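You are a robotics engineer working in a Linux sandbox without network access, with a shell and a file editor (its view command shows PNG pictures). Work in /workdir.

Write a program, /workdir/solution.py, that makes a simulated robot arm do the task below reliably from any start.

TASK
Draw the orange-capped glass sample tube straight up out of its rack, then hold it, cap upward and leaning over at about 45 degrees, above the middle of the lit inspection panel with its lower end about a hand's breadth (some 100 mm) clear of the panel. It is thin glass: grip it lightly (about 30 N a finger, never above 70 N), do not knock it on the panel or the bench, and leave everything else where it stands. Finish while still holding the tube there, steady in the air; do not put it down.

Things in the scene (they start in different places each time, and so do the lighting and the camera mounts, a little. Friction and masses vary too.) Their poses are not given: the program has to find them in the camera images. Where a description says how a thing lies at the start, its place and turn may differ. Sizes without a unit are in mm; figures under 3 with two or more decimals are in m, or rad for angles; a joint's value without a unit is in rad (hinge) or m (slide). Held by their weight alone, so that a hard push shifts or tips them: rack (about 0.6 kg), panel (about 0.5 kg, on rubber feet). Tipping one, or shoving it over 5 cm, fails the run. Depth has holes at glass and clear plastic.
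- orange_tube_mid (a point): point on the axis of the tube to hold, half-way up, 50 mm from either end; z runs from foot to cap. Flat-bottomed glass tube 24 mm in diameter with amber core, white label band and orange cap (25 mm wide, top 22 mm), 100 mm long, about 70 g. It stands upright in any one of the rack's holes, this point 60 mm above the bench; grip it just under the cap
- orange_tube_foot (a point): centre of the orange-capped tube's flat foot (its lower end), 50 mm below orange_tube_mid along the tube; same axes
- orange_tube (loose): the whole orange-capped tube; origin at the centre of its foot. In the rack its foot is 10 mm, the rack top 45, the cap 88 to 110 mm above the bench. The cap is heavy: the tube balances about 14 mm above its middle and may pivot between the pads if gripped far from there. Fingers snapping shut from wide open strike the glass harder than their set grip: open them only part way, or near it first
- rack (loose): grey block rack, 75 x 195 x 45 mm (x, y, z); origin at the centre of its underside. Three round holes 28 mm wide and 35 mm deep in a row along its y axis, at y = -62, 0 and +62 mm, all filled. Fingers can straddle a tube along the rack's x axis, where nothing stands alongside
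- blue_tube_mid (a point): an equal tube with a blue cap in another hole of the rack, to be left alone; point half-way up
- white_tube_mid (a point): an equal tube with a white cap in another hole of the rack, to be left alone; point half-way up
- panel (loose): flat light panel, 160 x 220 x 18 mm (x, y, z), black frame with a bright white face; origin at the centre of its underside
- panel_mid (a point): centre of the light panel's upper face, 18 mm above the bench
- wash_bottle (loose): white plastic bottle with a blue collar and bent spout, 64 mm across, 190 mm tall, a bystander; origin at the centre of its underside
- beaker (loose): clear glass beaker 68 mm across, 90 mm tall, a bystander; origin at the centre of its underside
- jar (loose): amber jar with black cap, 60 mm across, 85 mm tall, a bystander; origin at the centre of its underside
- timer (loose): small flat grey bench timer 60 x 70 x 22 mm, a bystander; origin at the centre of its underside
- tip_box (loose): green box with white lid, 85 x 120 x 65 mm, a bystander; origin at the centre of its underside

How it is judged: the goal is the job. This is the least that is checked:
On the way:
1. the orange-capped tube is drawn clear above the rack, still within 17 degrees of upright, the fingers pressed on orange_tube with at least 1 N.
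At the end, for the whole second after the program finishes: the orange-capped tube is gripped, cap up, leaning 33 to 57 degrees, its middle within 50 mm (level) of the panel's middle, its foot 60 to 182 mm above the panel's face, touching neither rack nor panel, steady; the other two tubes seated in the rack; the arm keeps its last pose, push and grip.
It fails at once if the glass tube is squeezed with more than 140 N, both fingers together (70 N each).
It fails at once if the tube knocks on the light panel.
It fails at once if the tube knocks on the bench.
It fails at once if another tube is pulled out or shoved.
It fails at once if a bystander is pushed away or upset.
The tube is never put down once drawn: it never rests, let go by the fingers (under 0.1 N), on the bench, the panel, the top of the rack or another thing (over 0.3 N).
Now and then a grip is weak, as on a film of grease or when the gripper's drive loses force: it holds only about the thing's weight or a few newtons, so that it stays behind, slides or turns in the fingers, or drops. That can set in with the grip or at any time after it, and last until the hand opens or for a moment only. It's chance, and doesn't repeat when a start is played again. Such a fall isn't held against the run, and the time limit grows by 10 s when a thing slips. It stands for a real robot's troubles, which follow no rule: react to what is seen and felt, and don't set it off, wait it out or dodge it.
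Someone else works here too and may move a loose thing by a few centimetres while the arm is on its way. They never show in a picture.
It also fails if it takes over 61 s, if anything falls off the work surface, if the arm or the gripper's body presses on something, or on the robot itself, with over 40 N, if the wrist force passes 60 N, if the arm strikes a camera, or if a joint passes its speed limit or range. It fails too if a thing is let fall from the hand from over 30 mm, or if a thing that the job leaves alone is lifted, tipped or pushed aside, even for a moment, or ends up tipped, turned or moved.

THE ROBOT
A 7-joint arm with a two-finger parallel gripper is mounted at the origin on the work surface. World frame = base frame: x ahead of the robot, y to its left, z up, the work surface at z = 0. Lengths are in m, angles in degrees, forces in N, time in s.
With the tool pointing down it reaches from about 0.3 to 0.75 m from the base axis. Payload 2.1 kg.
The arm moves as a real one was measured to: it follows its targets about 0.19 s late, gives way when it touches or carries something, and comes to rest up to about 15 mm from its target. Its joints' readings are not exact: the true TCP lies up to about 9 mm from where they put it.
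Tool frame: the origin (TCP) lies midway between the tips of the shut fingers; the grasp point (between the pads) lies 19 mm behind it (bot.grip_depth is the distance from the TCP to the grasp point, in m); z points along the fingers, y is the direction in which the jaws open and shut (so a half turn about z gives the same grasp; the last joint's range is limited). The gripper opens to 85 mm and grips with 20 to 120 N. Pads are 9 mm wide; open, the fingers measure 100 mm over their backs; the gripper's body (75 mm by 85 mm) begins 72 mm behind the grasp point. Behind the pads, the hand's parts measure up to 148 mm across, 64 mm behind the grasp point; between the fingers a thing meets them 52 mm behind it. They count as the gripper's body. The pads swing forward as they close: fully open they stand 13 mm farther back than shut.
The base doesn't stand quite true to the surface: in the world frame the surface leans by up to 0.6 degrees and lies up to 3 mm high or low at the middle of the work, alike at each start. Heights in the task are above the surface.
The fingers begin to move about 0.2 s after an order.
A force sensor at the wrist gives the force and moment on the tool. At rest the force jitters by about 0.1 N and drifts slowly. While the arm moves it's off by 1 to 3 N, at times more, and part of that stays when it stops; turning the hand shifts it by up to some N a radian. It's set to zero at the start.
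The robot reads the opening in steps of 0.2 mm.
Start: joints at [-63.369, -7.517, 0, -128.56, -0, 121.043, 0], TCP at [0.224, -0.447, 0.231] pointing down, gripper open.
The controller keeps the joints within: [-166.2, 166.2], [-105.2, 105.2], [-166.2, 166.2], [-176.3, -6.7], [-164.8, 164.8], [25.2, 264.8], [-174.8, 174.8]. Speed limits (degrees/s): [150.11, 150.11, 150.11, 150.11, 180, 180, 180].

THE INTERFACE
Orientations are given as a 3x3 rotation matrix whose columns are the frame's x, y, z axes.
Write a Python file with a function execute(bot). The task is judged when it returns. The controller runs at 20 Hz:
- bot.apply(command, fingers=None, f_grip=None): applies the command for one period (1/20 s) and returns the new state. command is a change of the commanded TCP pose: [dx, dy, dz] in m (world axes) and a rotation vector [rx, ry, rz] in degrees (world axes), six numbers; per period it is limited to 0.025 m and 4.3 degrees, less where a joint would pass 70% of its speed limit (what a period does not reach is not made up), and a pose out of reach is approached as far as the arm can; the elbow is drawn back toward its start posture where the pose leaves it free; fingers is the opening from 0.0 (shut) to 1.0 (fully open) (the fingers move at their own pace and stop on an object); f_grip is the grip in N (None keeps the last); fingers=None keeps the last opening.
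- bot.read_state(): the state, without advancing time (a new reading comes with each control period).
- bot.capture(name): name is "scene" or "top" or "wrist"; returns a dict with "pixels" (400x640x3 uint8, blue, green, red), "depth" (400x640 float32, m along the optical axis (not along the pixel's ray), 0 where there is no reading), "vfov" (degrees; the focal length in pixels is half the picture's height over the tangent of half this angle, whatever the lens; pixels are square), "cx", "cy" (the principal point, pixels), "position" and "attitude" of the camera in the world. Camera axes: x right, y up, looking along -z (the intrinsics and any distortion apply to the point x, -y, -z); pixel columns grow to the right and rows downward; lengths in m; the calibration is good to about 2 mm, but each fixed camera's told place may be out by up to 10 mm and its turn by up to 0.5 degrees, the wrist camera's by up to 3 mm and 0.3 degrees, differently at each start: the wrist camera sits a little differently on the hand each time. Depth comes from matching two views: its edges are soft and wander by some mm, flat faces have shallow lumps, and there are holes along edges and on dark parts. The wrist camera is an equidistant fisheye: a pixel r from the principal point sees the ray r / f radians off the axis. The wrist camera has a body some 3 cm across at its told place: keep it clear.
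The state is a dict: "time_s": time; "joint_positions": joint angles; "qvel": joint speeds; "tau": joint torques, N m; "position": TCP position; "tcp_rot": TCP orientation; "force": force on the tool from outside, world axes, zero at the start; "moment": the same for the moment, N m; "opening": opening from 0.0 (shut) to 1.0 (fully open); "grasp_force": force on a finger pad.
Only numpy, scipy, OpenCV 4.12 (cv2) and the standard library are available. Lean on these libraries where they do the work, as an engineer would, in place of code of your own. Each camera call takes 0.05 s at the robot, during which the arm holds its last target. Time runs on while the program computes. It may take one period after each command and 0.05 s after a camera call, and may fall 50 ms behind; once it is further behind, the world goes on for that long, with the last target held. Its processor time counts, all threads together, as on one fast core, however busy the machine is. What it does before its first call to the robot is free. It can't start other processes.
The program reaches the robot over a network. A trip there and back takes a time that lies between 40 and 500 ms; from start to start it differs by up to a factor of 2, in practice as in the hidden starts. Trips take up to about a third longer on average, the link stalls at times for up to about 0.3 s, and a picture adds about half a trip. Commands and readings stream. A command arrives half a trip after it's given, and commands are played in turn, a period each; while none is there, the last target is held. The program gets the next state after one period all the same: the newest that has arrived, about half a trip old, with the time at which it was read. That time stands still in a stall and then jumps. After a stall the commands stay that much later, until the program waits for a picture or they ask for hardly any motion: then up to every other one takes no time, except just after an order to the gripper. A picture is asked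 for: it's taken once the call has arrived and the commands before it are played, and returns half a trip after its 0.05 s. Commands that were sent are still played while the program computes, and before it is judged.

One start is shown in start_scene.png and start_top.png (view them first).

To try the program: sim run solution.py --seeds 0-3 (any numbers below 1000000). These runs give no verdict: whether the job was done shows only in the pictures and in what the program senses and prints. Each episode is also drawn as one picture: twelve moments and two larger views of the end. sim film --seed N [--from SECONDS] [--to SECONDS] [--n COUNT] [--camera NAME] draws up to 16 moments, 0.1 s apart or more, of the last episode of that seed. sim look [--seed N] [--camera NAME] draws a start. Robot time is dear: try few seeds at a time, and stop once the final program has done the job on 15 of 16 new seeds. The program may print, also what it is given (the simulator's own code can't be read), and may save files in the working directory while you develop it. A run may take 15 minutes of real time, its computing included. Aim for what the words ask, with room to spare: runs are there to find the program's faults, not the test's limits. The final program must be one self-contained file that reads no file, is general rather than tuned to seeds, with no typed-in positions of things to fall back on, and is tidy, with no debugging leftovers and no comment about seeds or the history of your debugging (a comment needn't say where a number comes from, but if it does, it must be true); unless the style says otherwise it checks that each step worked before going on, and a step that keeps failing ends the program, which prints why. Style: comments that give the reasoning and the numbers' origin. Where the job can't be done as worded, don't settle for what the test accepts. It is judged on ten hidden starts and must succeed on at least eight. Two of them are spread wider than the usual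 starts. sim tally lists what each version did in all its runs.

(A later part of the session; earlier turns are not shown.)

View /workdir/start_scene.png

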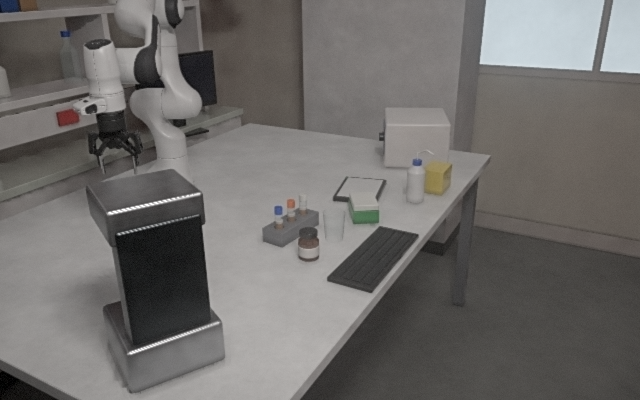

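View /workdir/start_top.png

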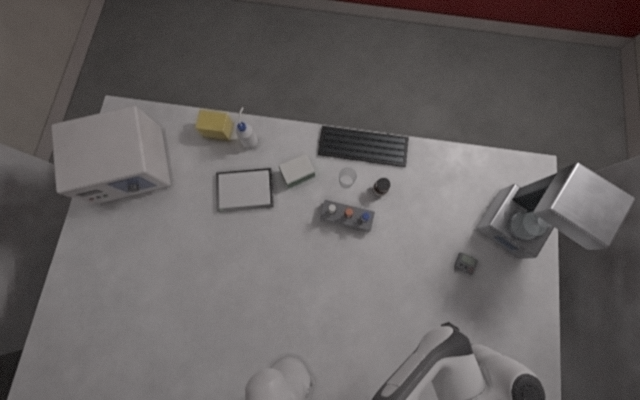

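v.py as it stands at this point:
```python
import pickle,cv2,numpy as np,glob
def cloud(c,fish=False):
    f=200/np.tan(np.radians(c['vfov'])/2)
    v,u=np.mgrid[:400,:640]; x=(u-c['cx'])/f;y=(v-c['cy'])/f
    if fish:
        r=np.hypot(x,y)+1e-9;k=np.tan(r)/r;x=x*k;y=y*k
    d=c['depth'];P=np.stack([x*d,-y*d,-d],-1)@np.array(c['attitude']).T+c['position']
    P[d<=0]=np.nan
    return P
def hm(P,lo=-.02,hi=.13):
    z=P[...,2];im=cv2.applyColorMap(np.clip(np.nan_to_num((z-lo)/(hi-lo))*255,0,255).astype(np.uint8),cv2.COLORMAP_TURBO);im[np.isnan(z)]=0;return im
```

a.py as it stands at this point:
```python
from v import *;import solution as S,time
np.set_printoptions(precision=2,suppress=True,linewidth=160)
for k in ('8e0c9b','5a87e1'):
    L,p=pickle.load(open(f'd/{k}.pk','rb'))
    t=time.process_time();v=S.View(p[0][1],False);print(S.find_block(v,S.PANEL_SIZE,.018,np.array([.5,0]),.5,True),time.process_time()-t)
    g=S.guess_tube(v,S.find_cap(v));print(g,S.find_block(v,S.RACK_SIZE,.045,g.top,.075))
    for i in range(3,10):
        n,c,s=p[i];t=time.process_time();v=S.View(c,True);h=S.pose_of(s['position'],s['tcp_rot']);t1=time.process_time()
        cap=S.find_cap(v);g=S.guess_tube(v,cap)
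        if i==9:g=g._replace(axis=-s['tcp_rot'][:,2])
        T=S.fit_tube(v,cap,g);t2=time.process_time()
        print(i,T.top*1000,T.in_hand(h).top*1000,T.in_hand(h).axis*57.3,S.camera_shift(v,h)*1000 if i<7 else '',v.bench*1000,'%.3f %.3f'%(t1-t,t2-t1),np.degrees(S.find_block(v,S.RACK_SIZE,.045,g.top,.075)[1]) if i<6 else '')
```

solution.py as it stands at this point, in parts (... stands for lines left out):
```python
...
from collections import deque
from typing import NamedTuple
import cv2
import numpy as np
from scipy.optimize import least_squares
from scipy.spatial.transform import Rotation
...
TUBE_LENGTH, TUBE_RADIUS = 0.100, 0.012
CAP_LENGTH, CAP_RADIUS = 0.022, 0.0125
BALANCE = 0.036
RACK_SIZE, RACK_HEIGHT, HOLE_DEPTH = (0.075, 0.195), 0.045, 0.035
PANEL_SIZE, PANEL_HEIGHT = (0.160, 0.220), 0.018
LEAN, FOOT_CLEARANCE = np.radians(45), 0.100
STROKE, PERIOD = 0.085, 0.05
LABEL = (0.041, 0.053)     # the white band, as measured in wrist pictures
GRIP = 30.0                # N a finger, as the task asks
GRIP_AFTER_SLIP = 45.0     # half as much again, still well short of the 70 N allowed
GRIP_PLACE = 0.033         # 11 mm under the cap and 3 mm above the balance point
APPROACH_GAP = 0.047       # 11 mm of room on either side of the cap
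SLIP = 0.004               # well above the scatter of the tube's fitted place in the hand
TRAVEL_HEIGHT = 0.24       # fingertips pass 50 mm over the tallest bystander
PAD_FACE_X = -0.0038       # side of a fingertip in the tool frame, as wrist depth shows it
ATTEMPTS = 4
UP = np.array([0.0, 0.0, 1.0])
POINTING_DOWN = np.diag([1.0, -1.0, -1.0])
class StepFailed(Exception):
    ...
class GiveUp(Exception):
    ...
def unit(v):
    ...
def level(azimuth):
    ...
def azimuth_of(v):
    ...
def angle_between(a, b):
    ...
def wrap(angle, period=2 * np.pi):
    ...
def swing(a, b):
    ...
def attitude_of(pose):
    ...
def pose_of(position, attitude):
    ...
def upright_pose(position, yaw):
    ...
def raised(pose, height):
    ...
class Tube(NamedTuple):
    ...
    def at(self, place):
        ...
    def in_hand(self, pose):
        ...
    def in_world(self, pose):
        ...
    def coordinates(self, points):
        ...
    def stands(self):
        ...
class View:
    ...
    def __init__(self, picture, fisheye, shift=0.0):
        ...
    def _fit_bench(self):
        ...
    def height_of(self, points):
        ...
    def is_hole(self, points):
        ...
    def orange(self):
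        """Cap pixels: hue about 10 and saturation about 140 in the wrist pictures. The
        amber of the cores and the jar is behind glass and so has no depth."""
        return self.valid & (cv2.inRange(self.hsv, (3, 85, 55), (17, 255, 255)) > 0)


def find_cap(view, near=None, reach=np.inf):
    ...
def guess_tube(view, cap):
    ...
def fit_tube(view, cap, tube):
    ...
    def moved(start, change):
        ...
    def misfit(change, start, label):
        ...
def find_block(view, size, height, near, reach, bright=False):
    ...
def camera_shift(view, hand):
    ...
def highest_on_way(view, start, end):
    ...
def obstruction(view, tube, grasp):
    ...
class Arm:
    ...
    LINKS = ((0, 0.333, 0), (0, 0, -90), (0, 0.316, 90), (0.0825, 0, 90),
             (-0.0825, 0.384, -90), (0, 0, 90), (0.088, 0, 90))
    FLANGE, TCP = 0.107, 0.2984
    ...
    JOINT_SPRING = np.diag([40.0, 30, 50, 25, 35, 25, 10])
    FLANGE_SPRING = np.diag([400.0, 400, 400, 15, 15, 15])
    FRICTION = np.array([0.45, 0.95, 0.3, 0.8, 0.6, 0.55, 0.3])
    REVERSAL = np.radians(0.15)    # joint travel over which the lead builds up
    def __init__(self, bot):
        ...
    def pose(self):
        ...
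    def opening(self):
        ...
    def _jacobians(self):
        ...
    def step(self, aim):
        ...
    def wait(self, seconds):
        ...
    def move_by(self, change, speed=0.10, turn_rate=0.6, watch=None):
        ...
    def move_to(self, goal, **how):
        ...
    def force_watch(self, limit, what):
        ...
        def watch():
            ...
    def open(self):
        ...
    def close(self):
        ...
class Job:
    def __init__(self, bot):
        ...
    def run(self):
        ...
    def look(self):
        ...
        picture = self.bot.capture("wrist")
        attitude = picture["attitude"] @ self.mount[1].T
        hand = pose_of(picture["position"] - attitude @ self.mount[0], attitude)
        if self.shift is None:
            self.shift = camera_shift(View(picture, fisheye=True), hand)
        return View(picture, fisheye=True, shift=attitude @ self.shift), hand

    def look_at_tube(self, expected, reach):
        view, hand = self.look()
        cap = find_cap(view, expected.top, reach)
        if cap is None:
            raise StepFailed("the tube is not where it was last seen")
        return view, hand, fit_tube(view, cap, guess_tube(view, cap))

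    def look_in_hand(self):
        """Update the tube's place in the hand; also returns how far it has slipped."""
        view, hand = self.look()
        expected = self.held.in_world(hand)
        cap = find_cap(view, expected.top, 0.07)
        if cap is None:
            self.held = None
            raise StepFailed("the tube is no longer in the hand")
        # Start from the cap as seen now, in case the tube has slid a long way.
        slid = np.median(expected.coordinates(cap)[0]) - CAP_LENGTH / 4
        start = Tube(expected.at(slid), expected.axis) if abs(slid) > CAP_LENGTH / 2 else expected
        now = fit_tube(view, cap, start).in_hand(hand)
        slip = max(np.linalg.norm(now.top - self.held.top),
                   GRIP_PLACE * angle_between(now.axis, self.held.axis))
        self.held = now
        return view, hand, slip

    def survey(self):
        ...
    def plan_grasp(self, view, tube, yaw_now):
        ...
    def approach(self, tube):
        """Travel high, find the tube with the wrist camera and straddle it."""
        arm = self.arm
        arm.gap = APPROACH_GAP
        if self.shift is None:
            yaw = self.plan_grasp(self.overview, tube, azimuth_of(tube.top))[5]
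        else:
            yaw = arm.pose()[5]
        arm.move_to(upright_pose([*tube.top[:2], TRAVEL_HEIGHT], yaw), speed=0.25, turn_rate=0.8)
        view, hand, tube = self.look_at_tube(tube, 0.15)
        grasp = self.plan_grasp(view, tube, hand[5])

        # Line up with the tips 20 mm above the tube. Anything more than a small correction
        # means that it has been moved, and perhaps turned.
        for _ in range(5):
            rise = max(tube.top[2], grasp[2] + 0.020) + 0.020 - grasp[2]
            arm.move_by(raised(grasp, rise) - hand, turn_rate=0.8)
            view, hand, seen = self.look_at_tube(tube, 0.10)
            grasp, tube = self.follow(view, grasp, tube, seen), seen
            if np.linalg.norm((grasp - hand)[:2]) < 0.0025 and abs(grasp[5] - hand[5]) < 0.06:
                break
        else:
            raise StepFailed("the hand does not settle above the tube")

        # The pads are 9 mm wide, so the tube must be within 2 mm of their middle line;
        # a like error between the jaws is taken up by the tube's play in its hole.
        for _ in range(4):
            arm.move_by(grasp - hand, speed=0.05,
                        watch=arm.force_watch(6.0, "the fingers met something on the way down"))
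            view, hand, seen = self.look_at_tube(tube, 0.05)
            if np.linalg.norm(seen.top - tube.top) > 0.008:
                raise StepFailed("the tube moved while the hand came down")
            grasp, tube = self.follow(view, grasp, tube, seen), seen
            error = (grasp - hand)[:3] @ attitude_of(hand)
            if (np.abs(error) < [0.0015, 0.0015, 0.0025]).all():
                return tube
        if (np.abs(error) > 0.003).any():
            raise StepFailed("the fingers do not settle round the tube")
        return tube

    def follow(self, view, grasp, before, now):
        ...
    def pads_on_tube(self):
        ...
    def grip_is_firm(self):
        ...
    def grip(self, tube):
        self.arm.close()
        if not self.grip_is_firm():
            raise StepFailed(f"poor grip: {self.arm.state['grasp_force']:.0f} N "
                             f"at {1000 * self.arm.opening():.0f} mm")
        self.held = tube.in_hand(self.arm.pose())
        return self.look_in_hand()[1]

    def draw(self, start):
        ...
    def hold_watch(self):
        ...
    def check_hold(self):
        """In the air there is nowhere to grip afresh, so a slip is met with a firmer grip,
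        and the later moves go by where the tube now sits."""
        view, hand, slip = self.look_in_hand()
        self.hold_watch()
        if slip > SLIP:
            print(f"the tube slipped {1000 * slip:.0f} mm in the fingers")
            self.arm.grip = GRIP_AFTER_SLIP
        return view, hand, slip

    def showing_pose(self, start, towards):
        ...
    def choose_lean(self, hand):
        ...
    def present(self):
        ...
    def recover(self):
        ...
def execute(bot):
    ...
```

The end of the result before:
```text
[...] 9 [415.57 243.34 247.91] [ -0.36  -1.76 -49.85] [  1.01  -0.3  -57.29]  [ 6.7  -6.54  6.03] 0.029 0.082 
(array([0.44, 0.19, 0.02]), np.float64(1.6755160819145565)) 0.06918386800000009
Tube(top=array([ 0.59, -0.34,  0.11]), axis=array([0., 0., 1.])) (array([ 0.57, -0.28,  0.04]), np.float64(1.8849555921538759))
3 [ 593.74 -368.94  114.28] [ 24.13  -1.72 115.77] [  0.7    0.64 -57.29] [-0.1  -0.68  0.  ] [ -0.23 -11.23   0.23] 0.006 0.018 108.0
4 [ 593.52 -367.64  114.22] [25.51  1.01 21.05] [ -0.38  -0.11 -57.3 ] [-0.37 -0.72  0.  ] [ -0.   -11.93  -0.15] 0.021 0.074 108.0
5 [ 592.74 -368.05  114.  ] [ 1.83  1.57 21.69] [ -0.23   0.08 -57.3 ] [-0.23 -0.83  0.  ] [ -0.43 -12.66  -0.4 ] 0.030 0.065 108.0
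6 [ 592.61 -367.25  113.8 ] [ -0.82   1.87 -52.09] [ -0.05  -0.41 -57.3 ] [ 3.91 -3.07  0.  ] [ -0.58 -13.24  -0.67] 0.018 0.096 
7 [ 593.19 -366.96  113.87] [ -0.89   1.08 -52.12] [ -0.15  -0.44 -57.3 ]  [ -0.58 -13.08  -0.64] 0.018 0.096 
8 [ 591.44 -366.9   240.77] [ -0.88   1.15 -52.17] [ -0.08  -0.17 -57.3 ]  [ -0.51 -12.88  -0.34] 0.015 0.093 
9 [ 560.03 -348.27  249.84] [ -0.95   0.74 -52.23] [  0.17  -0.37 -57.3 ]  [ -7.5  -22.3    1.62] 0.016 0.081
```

```bash
cd /workdir; cat >> rec.py <<'E'
np.set_printoptions(precision=1,suppress=True)
_cs=camera_shift
def camera_shift(*a):
    r=_cs(*a);print('shift',r*1000);return r
def _wrapm(n,f):
    o=getattr(Job,n)
    def w(s,*a):
        r=o(s,*a);print('%.1f'%s.arm.state['time_s'],n,f(s,r));return r
    setattr(Job,n,w)
_wrapm('look_at_tube',lambda s,r:(r[2].top*1000,r[2].in_hand(r[1]).top*1000))
_wrapm('look_in_hand',lambda s,r:(s.held.top*1000,s.held.axis*57.3,'%.1f'%s.arm.state['grasp_force'],r[1][:3]*1000))
_wrapm('present',lambda s,r:(s.arm.state['joint_positions'],s.panel*1000,s.overview and find_block(s.overview, PANEL_SIZE, PANEL_HEIGHT, s.panel, 0.1, bright=True)[0]*1000))
E
cat > r.sh <<'E'
cat solution.py rec.py $2 > dbg.py; sim run dbg.py --seeds $1 | sed 's/array//g' | tee -a log.txt
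E
sh r.sh 0-3
```

```text
seed 0: ran (23.3 s, 0.53 s of it while the program computed)
  peaks (forces smoothed over 0.04 s; joint_speed as a share of its limit): {'wrist_N': 1.3, 'joint_speed': 0.29}
  printed:
    shift [-0.5  2.2  0. ]
    4.5 look_at_tube (([440.7, 263.7, 116.1]), ([ -3. ,   0.3, 120.5]))
    6.7 look_at_tube (([439.2, 263.7, 115.7]), ([ 3. ,  0.8, 19.3]))
    9.2 look_at_tube (([438.3, 263.2, 115.5]), ([  0.8,  -0.8, -50.3]))
    10.9 look_in_hand (([  0.9,   0.5, -50.5]), ([ -0.1,   0.9, -57.3]), '29.2', ([439.6, 261.8,  65.1]))
    12.4 look_in_hand (([  1.1,   0.4, -50.4]), ([  0.3,   0.7, -57.3]), '29.3', ([439.2, 260.3,  79.8]))
    15.3 look_in_hand (([  1.1,   0.4, -50.4]), ([  0.4,   0.5, -57.3]), '29.3', ([440.7, 262.8, 193.7]))
    18.9 look_in_hand (([  0.9,   0.3, -50.4]), ([  0. ,   0.6, -57.3]), '29.3', ([481.3, -69.9, 193.8]))
    20.8 look_in_hand (([  0.9,   0.2, -50.5]), ([  0.1,   0.3, -57.3]), '29.3', ([490.6, -75.1, 155. ]))
    21.6 look_in_hand (([  1. ,   0.5, -50.4]), ([  0.3,   0.6, -57.3]), '29.3', ([490.6, -75.1, 155. ]))
    holding the tube at 45 degrees, 6 mm from the panel's middle, its foot 98 mm above it, with 29 N
    21.6 present (([   6.1,   -3.2,    3.6, -145. ,  -65.3,  129.9,   37.3]), ([490. , -80. ,  22.2]), ([485. , -70. ,  26.2]))
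    rec b905aa
seed 1: ran (26.02 s, 0.5 s of it while the program computed)
  peaks (forces smoothed over 0.04 s; joint_speed as a share of its limit): {'wrist_N': 1.04, 'joint_speed': 0.27}
  printed:
    shift [-0.4 -0.6  0. ]
    3.1 look_at_tube (([ 593.8, -368.4,  114.1]), ([ 25.8,   0.4, 122.7]))
    5.2 look_at_tube (([ 593.1, -367.4,  113.9]), ([-2.9, -4. , 18.3]))
    6.3 look_at_tube (([ 593.2, -367.2,  113.8]), ([ 3.4,  4. , 18.5]))
    7.5 look_at_tube (([ 593. , -367.5,  113.9]), ([ 0.1,  1.8, 21.7]))
    10.0 look_at_tube (([ 592.9, -366.6,  113.8]), ([ -1. ,  -0.7, -49.9]))
    11.7 look_in_hand (([ -1.1,   0.8, -49.9]), ([ -0.1,   0.7, -57.3]), '29.3', ([ 592.5, -368.1,   64. ]))
    13.2 look_in_hand (([ -1.1,   0.8, -49.9]), ([ -0.1,   0.8, -57.3]), '29.3', ([ 591.8, -368.1,   77. ]))
    16.2 look_in_hand (([ -1.1,   0.9, -49.9]), ([  0.2,   0.7, -57.3]), '29.3', ([ 593.3, -370.3,  195.3]))
    21.7 look_in_hand (([ -1.1,   0.5, -50.1]), ([  0.2,   0.2, -57.3]), '29.3', ([440.7, 190.7, 195. ]))
    23.6 look_in_hand (([ -1.1,   0.6, -50.1]), ([  0. ,   0.4, -57.3]), '29.3', ([461.4, 167.3, 157.4]))
    24.4 look_in_hand (([ -1.1,   0.7, -50. ]), ([  0. ,   0.4, -57.3]), '29.3', ([461.3, 167.4, 157.4]))
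    holding the tube at 45 degrees, 6 mm from the panel's middle, its foot 101 mm above it, with 29 N
    24.4 present (([   1.4,   -3. ,   -0.7, -143.8,   61.8,  127.3,  -38.1]), ([455. , 170. ,  21.2]), ([440. , 190. ,  18.1]))
    rec e9cf6c
seed 2: ran (25.1 s, 0.51 s of it while the program computed)
  peaks (forces smoothed over 0.04 s; joint_speed as a share of its limit): {'wrist_N': 1.66, 'joint_speed': 0.27}; upsets: ['panel was moved 19 mm at 19.7 s']
  printed:
    shift [-1.   1.7  0. ]
    4.6 look_at_tube (([499.5, 282.4, 114.1]), ([ -3.2,   0.3, 122.4]))
    6.9 look_at_tube (([498. , 282.1, 114. ]), ([ 1.4, -1.2, 18.6]))
    9.3 look_at_tube (([497.8, 282. , 113.8]), ([  1.7,  -1. , -49.9]))
    10.4 look_at_tube (([498.2, 281.8, 113.9]), ([  0.4,   0.9, -51. ]))
    12.2 look_in_hand (([  0. ,   0.4, -51.1]), ([  0.4,  -0.1, -57.3]), '29.3', ([497.1, 282.4,  62.9]))
    13.7 look_in_hand (([  0. ,   0.6, -51.1]), ([  0.5,   0. , -57.3]), '29.3', ([498.4, 282.8,  76.2]))
    16.7 look_in_hand (([  0.1,   0.3, -50.9]), ([  0.7,  -0.5, -57.3]), '29.3', ([497.5, 281.4, 193.2]))
    20.5 look_in_hand (([  0.1,   0.1, -51. ]), ([  0.5,  -0.7, -57.3]), '29.3', ([508.1, -68.2, 191.9]))
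    22.6 look_in_hand (([  0.1,   0.1, -50.9]), ([  0.7,  -0.5, -57.3]), '29.3', ([525.2, -88.5, 154.7]))
    23.4 look_in_hand (([ -0. ,   0.3, -51.2]), ([  0.4,  -0.1, -57.3]), '29.3', ([525.2, -88.5, 154.7]))
    holding the tube at 44 degrees, 2 mm from the panel's middle, its foot 99 mm above it, with 29 N
    23.4 present (([   7.2,    0.7,   -0.9, -140. ,  -66.1,  132.8,   34.1]), ([525. , -90. ,  21.1]), ([510. , -70. ,  25.8]))
    rec 6df457
seed 3: ran (22.14 s, 0.52 s of it while the program computed)
  peaks (forces smoothed over 0.04 s; joint_speed as a share of its limit): {'wrist_N': 1.32, 'joint_speed': 0.34}; upsets: ['panel was moved 25 mm at 15.7 s']
  printed:
    shift [1.2 1.4 0. ]
    2.6 look_at_tube (([ 466.3, -300. ,  115.7]), ([  5.8,   3.5, 120.9]))
    4.7 look_at_tube (([ 466.7, -299.1,  115.3]), ([-1.8, -1.7, 18.9]))
    7.2 look_at_tube (([ 466.3, -298.3,  115.1]), ([ -0.7,  -1. , -50.2]))
    8.9 look_in_hand (([ -1.2,   0.7, -50.2]), ([  0.7,   0.8, -57.3]), '29.3', ([ 465.3, -300. ,   65. ]))
    10.3 look_in_hand (([ -1.2,   0.6, -50.2]), ([  0.8,   0.7, -57.3]), '29.3', ([ 464.2, -300.2,   79. ]))
    13.3 look_in_hand (([ -1.2,   0.5, -50.3]), ([  0.7,   0.6, -57.3]), '29.3', ([ 466.8, -300. ,  194.6]))
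    17.7 look_in_hand (([ -1.2,   0.5, -50.2]), ([  0.6,   0.5, -57.3]), '29.3', ([532.1, 129. , 191.2]))
    19.7 look_in_hand (([ -1.2,   0.6, -50.3]), ([  0.8,   0.7, -57.3]), '29.3', ([535.8, 149. , 157.5]))
    20.5 look_in_hand (([ -1.1,   0.5, -50.3]), ([  0.8,   0.4, -57.3]), '29.3', ([535.8, 149.5, 157.5]))
    holding the tube at 45 degrees, 6 mm from the panel's middle, its foot 100 mm above it, with 29 N
    20.5 present (([  -4.4,    3.6,    5. , -136.2,   65.7,  133.3,  -32.9]), ([530. , 145. ,  21.9]), ([535. , 130. ,  20.3]))
    rec f1afa5
seed 0 drawn, picture: /workdir/pics/film_10_0.png
seed 1 drawn, picture: /workdir/pics/film_10_1.png
seed 2 drawn, picture: /workdir/pics/film_10_2.png
seed 3 drawn, picture: /workdir/pics/film_10_3.png
4 run
```

View /workdir/pics/film_10_2.png

```bash
cd /workdir; cat > a.py <<'E'
from v import *;import solution as S,time
np.set_printoptions(precision=1,suppress=True,linewidth=160)
ims=[]
for k in ('b905aa','e9cf6c','6df457','f1afa5'):
    L,p=pickle.load(open(f'd/{k}.pk','rb'))
    i0=[i for i,l in enumerate(L) if l[2]['grasp_force']>1][0]
    p0=L[i0+8][2]['position'];f0=L[i0-5][2]['force']
    print(k,'maxgrip',max(l[2]['grasp_force'] for l in L))
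    for l in L[i0:i0+75:5]:print('  ',(l[2]['position']-p0)*1000,l[2]['force']-f0)
    c=p[-1][1];v=S.View(c,True);ce,h=S.find_block(v,S.PANEL_SIZE,.018,p[-1][2]['position'],.1,True)
    im=c['pixels'].copy()
    for a in np.linspace(-1,1,21):
      for b in (-1,1):
        for u,w in((a,b),(b,a),(0,0)):
          q=(ce+S.level(h)*.11*u+S.level(h+np.pi/2)*.08*w-v.origin)@v.attitude;q=q[:2]*[1,-1]/-q[2];r=np.hypot(*q);q=q*np.arctan(r)/r*v.focal+v.centre
          cv2.circle(im,tuple(q.astype(int)),2,(0,0,255),-1)
    ims.append(im)
cv2.imwrite('m.png',np.vstack([np.hstack(ims[:2]),np.hstack(ims[2:])]))
E
python3 a.py
```

View /workdir/m.png

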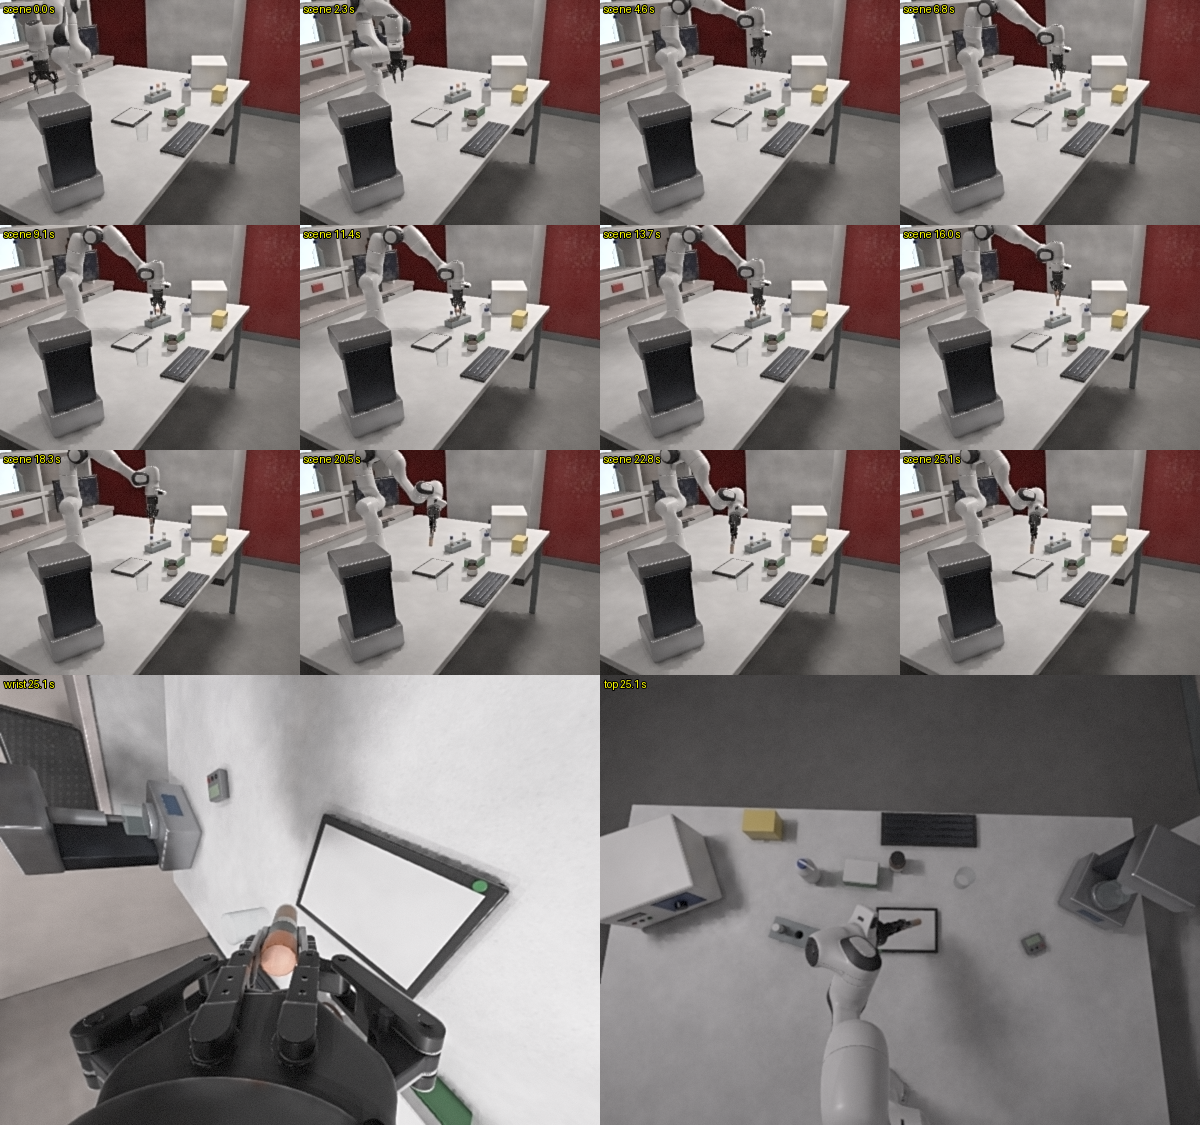

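```text
b905aa maxgrip 29.34890166594414
   [-0.1 -0.1 -0. ] [-0.2 -0.1  1.5]
   [-0. -0. -0.] [-0.1 -0.2  1.2]
   [ 0.1 -0.   0. ] [-0.3  0.2  0.6]
   [ 0.1 -0.   0.1] [ 0.1  0.  -0.8]
   [-0.2 -0.8  2.9] [-0.  -0.2 -0.6]
   [-0.3 -1.3 10.7] [ 0.5 -0.4 -0.9]
   [-0.3 -1.4 14.6] [ 0.   0.1 -0.6]
   [-0.3 -1.6 14.7] [ 0.1  0.1 -0.8]
   [-0.3 -1.6 14.7] [ 0.1  0.2 -0.9]
   [ 0.3 -1.  17.2] [ 0.1  0.3 -0.9]
   [ 1.2 -0.  27.3] [-0.4  0.5 -0.3]
   [ 1.7  0.5 44.6] [ 0.2  0.6 -0.8]
   [ 2.1  0.6 64.9] [-0.6 -0.  -0.7]
   [ 2.1  0.8 83.8] [ 0.   0.7 -0.1]
   [  2.    1.  104.1] [ 0.   0.2 -1.5]
e9cf6c maxgrip 29.32473003742416
   [-0.2  0.  -0.1] [-0.  -0.2  0.1]
   [-0. -0.  0.] [-0.  -0.   0.5]
   [ 0.  0. -0.] [ 0.1 -0.   0.5]
   [ 0.  0. -0.] [-0.  -0.   0.3]
   [-0.4  0.   1. ] [-0.2 -0.6 -0.7]
   [-0.8  0.1  7.6] [-0.2 -0.3 -0.5]
   [-0.6 -0.1 13. ] [-0.1 -0.1 -0.5]
   [-0.7 -0.  13.1] [-0.1  0.1 -0.9]
   [-0.7 -0.1 13.1] [ 0.1 -0.2 -1.1]
   [-0.2 -0.4 14.8] [ 0.1  0.  -1.8]
   [ 0.9 -1.2 23.6] [ 0.3 -0.4 -1.4]
   [ 1.3 -1.6 39.2] [-0.3 -0.3 -0.8]
   [ 1.4 -1.8 58.7] [ 0.1  0.3 -1.1]
   [ 1.2 -2.  79.6] [-0.2 -0.6 -0.4]
   [ 1.  -2.1 99.5] [-0.5 -0.2 -1. ]
6df457 maxgrip 29.32514892074323
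   [-0.3 -0.  -0. ] [-0.   0.3  0.1]
   [-0. -0.  0.] [-0.   0.   1.5]
   [ 0.  0. -0.] [-0.3  0.1  1.6]
   [0. 0. 0.] [-0.2  0.   1.2]
   [-0.1 -0.2  1. ] [-0.3  0.5 -1.1]
   [1.3 0.3 8.3] [ 0.3  0.3 -0.8]
   [ 1.5  0.4 13.1] [ 0.2  0.4 -0.7]
   [ 1.3  0.4 13.3] [-0.1  0.4 -0.8]
   [ 1.3  0.4 13.3] [-0.1  0.1 -1. ]
   [ 1.1  0.2 14.4] [ 0.2  0.3 -1.3]
   [ 1.4  0.2 22.4] [-0.1  0.6 -0.9]
   [ 1.9  0.3 38.6] [-0.1  0.3 -1.2]
   [ 2.   0.1 57.1] [-0.7  0.6 -0.3]
   [ 1.8 -0.2 78.5] [-0.6  1.2 -0.4]
   [ 1.5 -0.4 98. ] [ 0.  -0.  -0.2]
f1afa5 maxgrip 29.3478680948283
   [-0.2  0.  -0. ] [-0.1 -0.1  0. ]
   [-0. -0.  0.] [-0.   0.3  0.7]
   [ 0.  0. -0.] [0.1 0.2 1. ]
   [ 0.  0. -0.] [-0.2  0.4  1.3]
   [-0.8 -0.1  1.7] [-0.2 -0.1 -0.9]
   [-1.1 -0.2  9. ] [ 0.1  0.3 -0.7]
   [-1.1 -0.2 13.9] [ 0.   0.2 -0.9]
   [-1.1 -0.1 14.1] [ 0.2  0.2 -0.9]
   [-1.1 -0.2 14.1] [ 0.2  0.1 -0.9]
   [-0.7 -0.7 16.8] [ 0.   0.3 -1.3]
   [ 0.4 -1.2 26.6] [-0.4  0.1 -1.3]
   [ 0.9 -1.  41.4] [-0.4  0.5 -0.6]
   [ 1.4 -1.1 59.6] [-0.3 -0.1 -1.9]
   [ 1.6 -1.  81.4] [ 0.1 -0.4 -1.2]
   [  1.7  -0.8 101. ] [ 0.2  0.3 -0.4]
```

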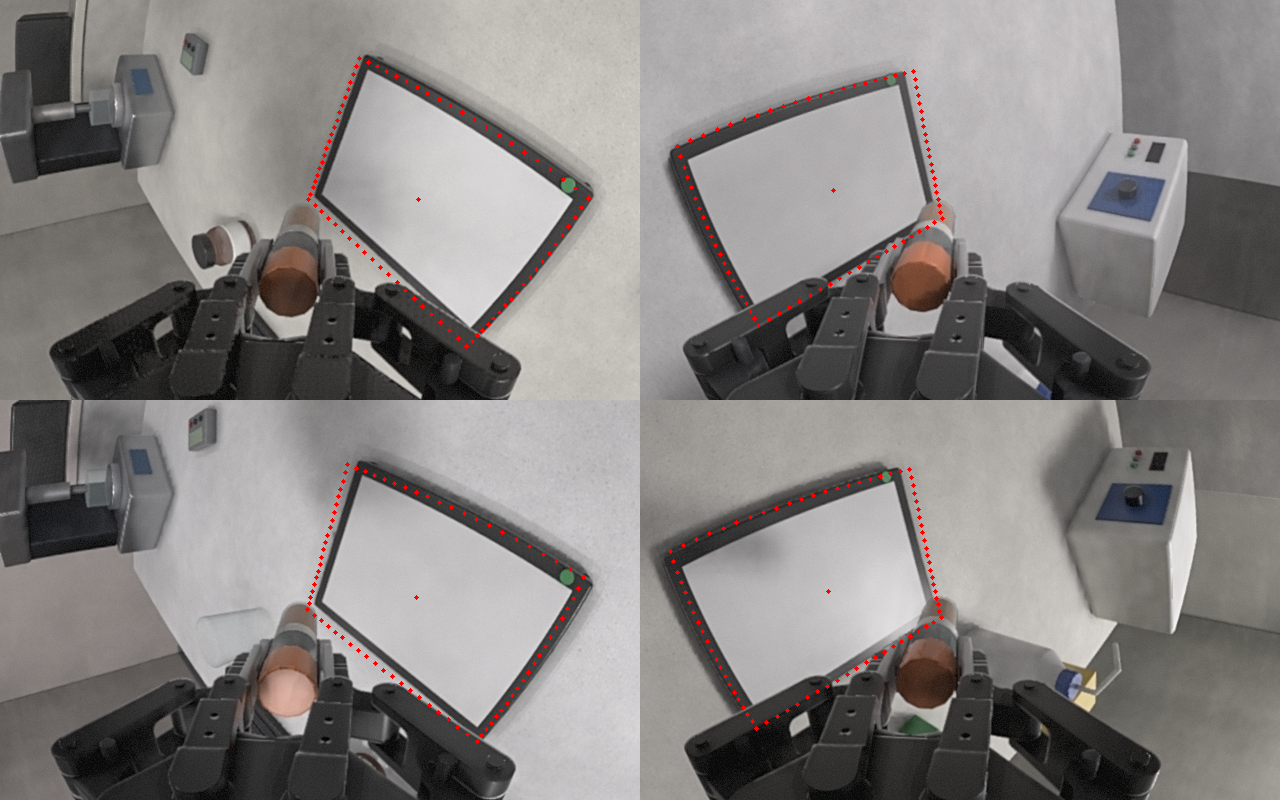

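```bash
cd /workdir; python3 - <<'E'
s=open('solution.py').read()
s=s.replace('''        """Cap pixels: hue about 10 and saturation about 140 in the wrist pictures. The
        amber of the cores and the jar is behind glass and so has no depth."""
        return self.valid & (cv2.inRange(self.hsv, (3, 85, 55), (17, 255, 255)) > 0)
''','''        """Cap pixels: hue about 10 and saturation about 140, much less in glare. The amber
        of the cores and the jar is behind glass and so has no depth."""
        return self.valid & (cv2.inRange(self.hsv, (3, 60, 35), (18, 255, 255)) > 0)
''')
s=s.replace('''        if cap is None:
            self.held = None
            raise StepFailed("the tube is no longer in the hand")
''','''        self.hold_watch()
        if cap is None:    # the fingers still feel the tube, so on no account let go
            return view, hand, 0.0
''')
s=s.replace('''        view, hand, slip = self.look_in_hand()
        self.hold_watch()
''','''        view, hand, slip = self.look_in_hand()
''')
open('solution.py','w').write(s)
E
sh r.sh 4-15 > o.txt; grep -v -e look_ -e drawn o.txt
```

```text
seed 4: ran (24.29 s, 0.49 s of it while the program computed)
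  peaks (forces smoothed over 0.04 s; joint_speed as a share of its limit): {'wrist_N': 2.68, 'joint_speed': 0.34}
  printed:
    shift [1.6 1.4 0. ]
    holding the tube at 45 degrees, 5 mm from the panel's middle, its foot 99 mm above it, with 29 N
    22.6 present (([   3.3,    6.6,   -4.6, -132.9,  -65.3,  131.6,   33.3]), ([ 540. , -165. ,   20.3]), ([ 530. , -155. ,   11.8]))
    rec c32eb7
seed 5: ran (25.16 s, 0.51 s of it while the program computed)
  peaks (forces smoothed over 0.04 s; joint_speed as a share of its limit): {'wrist_N': 1.66, 'joint_speed': 0.36}
  printed:
    shift [3.3 1.9 0. ]
    holding the tube at 45 degrees, 2 mm from the panel's middle, its foot 101 mm above it, with 29 N
    23.5 present (([   6.5,   16.9,   14.8, -119.1,   57.4,  133. ,  -26.3]), ([530. , 360. ,  20.3]), ([520. , 365. ,  14.9]))
    rec 4cfe81
seed 6: ran (26.13 s, 0.47 s of it while the program computed)
  peaks (forces smoothed over 0.04 s; joint_speed as a share of its limit): {'wrist_N': 2.48, 'joint_speed': 0.27}
  printed:
    shift [0.5 2.1 0. ]
    holding the tube at 45 degrees, 0 mm from the panel's middle, its foot 98 mm above it, with 29 N
    24.4 present (([  -5.4,   -7.2,    4.8, -149.2,  -64.3,  130.3,   37.6]), ([ 445. , -160. ,   22.2]), ([ 435. , -155. ,   24.9]))
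    rec bc69fb
seed 7: ran (24.34 s, 0.48 s of it while the program computed)
  peaks (forces smoothed over 0.04 s; joint_speed as a share of its limit): {'wrist_N': 1.98, 'joint_speed': 0.38}
  printed:
    shift [1.1 0.4 0. ]
    holding the tube at 45 degrees, 7 mm from the panel's middle, its foot 103 mm above it, with 21 N
    22.5 present (([  -3.6,    9.9,    4.4, -127.7,   62.3,  131.1,  -31. ]), ([565. , 155. ,  21.7]), ([555. , 160. ,  20.7]))
    rec 46628b
seed 8: ran (24.82 s, 0.49 s of it while the program computed)
  peaks (forces smoothed over 0.04 s; joint_speed as a share of its limit): {'wrist_N': 2.21, 'joint_speed': 0.24}; upsets: ['panel was moved 16 mm at 19.7 s']
  printed:
    shift [0.5 0.2 0. ]
    holding the tube at 45 degrees, 7 mm from the panel's middle, its foot 100 mm above it, with 29 N
    23.2 present (([   2.2,   12.6,   -7.5, -124.4,  -61.5,  129.5,   31. ]), ([ 565., -210.,   23.]), ([ 550. , -220. ,   24.6]))
    rec a055d7
seed 9: ran (25.35 s, 0.47 s of it while the program computed)
  peaks (forces smoothed over 0.04 s; joint_speed as a share of its limit): {'wrist_N': 1.11, 'joint_speed': 0.28}; upsets: ['panel was moved 22 mm at 19.7 s']
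  printed:
    shift [0.8 2.4 0. ]
    holding the tube at 45 degrees, 2 mm from the panel's middle, its foot 100 mm above it, with 29 N
    23.6 present (([  -9.3,   17.7,   16.4, -118.6,   57.3,  133.6,  -26.4]), ([605. , 215. ,  20.3]), ([625. , 235. ,  20.7]))
    rec f0039d
seed 10: ran (25.27 s, 0.49 s of it while the program computed)
  peaks (forces smoothed over 0.04 s; joint_speed as a share of its limit): {'wrist_N': 1.3, 'joint_speed': 0.32}
  printed:
    shift [-0.6 -0.8  0. ]
    holding the tube at 45 degrees, 9 mm from the panel's middle, its foot 99 mm above it, with 29 N
    23.5 present (([   6.3,   17.1,  -12.2, -119.3,  -60.6,  134.3,   26.6]), ([ 605. , -205. ,   21.5]), ([ 600., -190.,   16.]))
    rec 7078e7
seed 11: ran (28.78 s, 0.53 s of it while the program computed)
  peaks (forces smoothed over 0.04 s; joint_speed as a share of its limit): {'wrist_N': 1.95, 'joint_speed': 0.31}
  printed:
    shift [-1.1  2.1  0. ]
    holding the tube at 46 degrees, 5 mm from the panel's middle, its foot 100 mm above it, with 29 N
    27.1 present (([  -2. ,   12.3,  -10.7, -125.8,  -63.1,  131.6,   31.3]), ([ 540. , -280. ,   21.3]), ([ 525. , -270. ,   19.4]))
    rec 52cf40
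seed 12: ran (24.49 s, 0.49 s of it while the program computed)
  peaks (forces smoothed over 0.04 s; joint_speed as a share of its limit): {'wrist_N': 2.06, 'joint_speed': 0.42}
  printed:
    shift [1.9 1.1 0. ]
    holding the tube at 45 degrees, 6 mm from the panel's middle, its foot 99 mm above it, with 29 N
    22.8 present (([   6.4,   -1.7,   -1.5, -142.5,   62.1,  128.1,  -37.1]), ([455. , 200. ,  22.2]), ([450. , 215. ,  19.3]))
    rec a37aff
seed 13: ran (24.75 s, 0.47 s of it while the program computed)
  peaks (forces smoothed over 0.04 s; joint_speed as a share of its limit): {'wrist_N': 2.76, 'joint_speed': 0.35}; upsets: ['panel was moved 32 mm at 18.0 s']
  printed:
    shift [1.  2.6 0. ]
    holding the tube at 45 degrees, 3 mm from the panel's middle, its foot 101 mm above it, with 29 N
    23.0 present (([   5.8,   14.6,   14.2, -121.8,   58.1,  132.5,  -27.9]), ([520. , 345. ,  22.1]), ([535., 380.,  28.]))
    rec 3a3733
seed 14: ran (24.3 s, 0.49 s of it while the program computed)
  peaks (forces smoothed over 0.04 s; joint_speed as a share of its limit): {'wrist_N': 2.42, 'joint_speed': 0.36}
  printed:
    shift [-0.3  2.   0. ]
    holding the tube at 45 degrees, 0 mm from the panel's middle, its foot 99 mm above it, with 29 N
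    22.6 present (([   1.7,   -6.5,   -5.1, -148.3,   62.4,  129.3,  -38. ]), ([450., 130.,  21.]), ([435., 140.,  22.]))
    rec 141d84
seed 15: ran (37.15 s, 0.57 s of it while the program computed)
  peaks (forces smoothed over 0.04 s; joint_speed as a share of its limit): {'wrist_N': 2.0, 'joint_speed': 0.25}
  printed:
    shift [ 1.3 -1.4  0. ]
    attempt 1 at 12.3 s: poor grip: 3 N at 25 mm
    the tube slipped 6 mm in the fingers
    holding the tube at 45 degrees, 2 mm from the panel's middle, its foot 98 mm above it, with 44 N
    35.4 present (([   9.5,   13.3,  -13.1, -123.7,  -61.8,  133.4,   28.7]), ([ 600. , -185. ,   23.8]), ([ 595. , -170. ,   19.9]))
    rec 1d59b8
12 run
```

```bash
cd /workdir; awk '/^seed (7|15):/{p=1} p{print} /rec /{p=0}' o.txt; cat > a.py <<'E'
from v import *;import sys
np.set_printoptions(precision=1,suppress=True,linewidth=160)
for k in sys.argv[1:]:
    L,p=pickle.load(open(f'd/{k}.pk','rb'));o=None
    for l in L:
        s=l[2];n=(round(s['grasp_force']/2),round(s['opening']*85*2))
        if n!=o and s['grasp_force']+(o or (0,))[0]>0:print('%.2f %.1f %.1f'%(s['time_s'],s['grasp_force'],s['opening']*85),l[1],s['position']*1000)
        o=n
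E
python3 a.py 46628b 1d59b8
```

```text
seed 7: ran (24.34 s, 0.48 s of it while the program computed)
  peaks (forces smoothed over 0.04 s; joint_speed as a share of its limit): {'wrist_N': 1.98, 'joint_speed': 0.38}
  printed:
    shift [1.1 0.4 0. ]
    3.4 look_at_tube (([ 498.4, -147. ,  115.9]), ([ 13.9,  -8.5, 120.8]))
    5.7 look_at_tube (([ 497.1, -145.7,  115.1]), ([-6.5,  0.2, 18.6]))
    6.8 look_at_tube (([ 497.1, -146. ,  115.1]), ([-1.2, -0.1, 21.8]))
    9.3 look_at_tube (([ 496.5, -145.4,  114.7]), ([ -0.5,   0. , -51.7]))
    11.1 look_in_hand (([ -1. ,   0.4, -51.8]), ([  0.8,   0.4, -57.3]), '27.3', ([ 496.5, -146.7,   62.9]))
    12.8 look_in_hand (([ -1. ,   0.5, -51.8]), ([  0.9,   0.5, -57.3]), '21.5', ([ 495.1, -147.2,   77.4]))
    15.9 look_in_hand (([ -1.2,   0.5, -51.8]), ([  0.5,   0.7, -57.3]), '21.5', ([ 498.3, -146.4,  191.3]))
    19.8 look_in_hand (([ -1.2,   0.7, -51.8]), ([  0.4,   0.7, -57.3]), '21.5', ([550.5, 159.2, 187.5]))
    21.7 look_in_hand (([ -1.1,   0.2, -51.9]), ([  0.6,   0. , -57.3]), '21.5', ([573.4, 157.6, 158.5]))
    22.5 look_in_hand (([ -1.2,   0.6, -51.8]), ([  0.6,   0.4, -57.3]), '21.5', ([573.5, 157.8, 158.8]))
    holding the tube at 45 degrees, 7 mm from the panel's middle, its foot 103 mm above it, with 21 N
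    22.5 present (([  -3.6,    9.9,    4.4, -127.7,   62.3,  131.1,  -31. ]), ([565. , 155. ,  21.7]), ([555. , 160. ,  20.7]))
    rec 46628b
seed 15: ran (37.15 s, 0.57 s of it while the program computed)
  peaks (forces smoothed over 0.04 s; joint_speed as a share of its limit): {'wrist_N': 2.0, 'joint_speed': 0.25}
  printed:
    shift [ 1.3 -1.4  0. ]
    5.2 look_at_tube (([610.3, 233.8, 116.3]), ([  0.2,   7.1, 118.9]))
    7.6 look_at_tube (([609. , 233.3, 116.1]), ([ 2.5,  0.2, 20.2]))
    10.4 look_at_tube (([608.1, 233.1, 116.1]), ([ -1.1,   0.6, -50.3]))
    attempt 1 at 12.3 s: poor grip: 3 N at 25 mm
    17.6 look_at_tube (([609.8, 233.7, 116.6]), ([  3.7,   1.6, 121.5]))
    19.7 look_at_tube (([608.6, 233.3, 116.3]), ([-1.1, -1.8, 17. ]))
    22.1 look_at_tube (([607.6, 233. , 116.2]), ([  1.1,  -1.3, -50.2]))
    23.9 look_in_hand (([  1. ,   0.5, -50.2]), ([  0.1,   1. , -57.3]), '29.3', ([608.7, 231.7,  66.1]))
    25.3 look_in_hand (([  1.1,   0.4, -50.2]), ([  0.2,   0.8, -57.3]), '29.3', ([607.9, 231.4,  79.1]))
    28.2 look_in_hand (([  0.9,   0.5, -50.2]), ([ -0.1,   0.9, -57.3]), '29.3', ([610.7, 232. , 194.3]))
    32.6 look_in_hand (([  1. ,   0.5, -44.3]), ([  0.7,   0.6, -57.3]), '6.0', ([ 592. , -170.2,  193.2]))
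    the tube slipped 6 mm in the fingers
    34.5 look_in_hand (([  1.1,   0.4, -44.2]), ([  0.9,   0.5, -57.3]), '44.0', ([ 596.1, -181. ,  161.2]))
    35.4 look_in_hand (([  0.9,   0.4, -44.2]), ([  0.7,   0.4, -57.3]), '44.0', ([ 596.2, -180.9,  160.9]))
    holding the tube at 45 degrees, 2 mm from the panel's middle, its foot 98 mm above it, with 44 N
    35.4 present (([   9.5,   13.3,  -13.1, -123.7,  -61.8,  133.4,   28.7]), ([ 600. , -185. ,   23.8]), ([ 595. , -170. ,   19.9]))
    rec 1d59b8
10.67 3.3 24.7 0.0 [ 496.3 -146.5   62.9]
10.70 25.5 23.7 0.0 [ 496.5 -146.6   63. ]
10.77 29.2 23.5 0.0 [ 496.5 -146.6   63. ]
10.92 28.9 23.5 0.0 [ 496.5 -146.6   63. ]
11.36 21.5 23.7 0.0 [ 496.5 -146.7   62.9]
11.97 0.5 24.8 0.0 [608.  234.3  65.7]
12.02 25.6 23.7 0.0 [608.1 234.3  65.7]
12.06 29.3 23.5 0.0 [608.2 234.4  65.7]
12.27 12.4 24.1 0.0 [608.2 234.3  65.7]
12.32 3.4 24.7 0.0 [608.1 234.3  65.6]
12.38 2.6 24.7 0.5529411764705882 [608.1 234.3  65.6]
12.77 0.0 26.9 0.5529411764705882 [608.1 234.4  65.6]
23.31 0.0 27.5 0.0 [608.6 231.6  66. ]
23.41 3.1 24.7 0.0 [608.6 231.6  66. ]
23.46 27.7 23.7 0.0 [608.6 231.7  66. ]
23.51 29.3 23.5 0.0 [608.7 231.7  66. ]
32.41 16.0 23.9 0.0 [ 591.9 -170.5  193.7]
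32.47 6.8 24.5 0.0 [ 591.9 -170.4  193.6]
32.90 29.3 23.5 0.0 [ 592.  -170.3  193. ]
33.00 44.0 23.1 0.0 [ 592.  -170.3  192.9]
```

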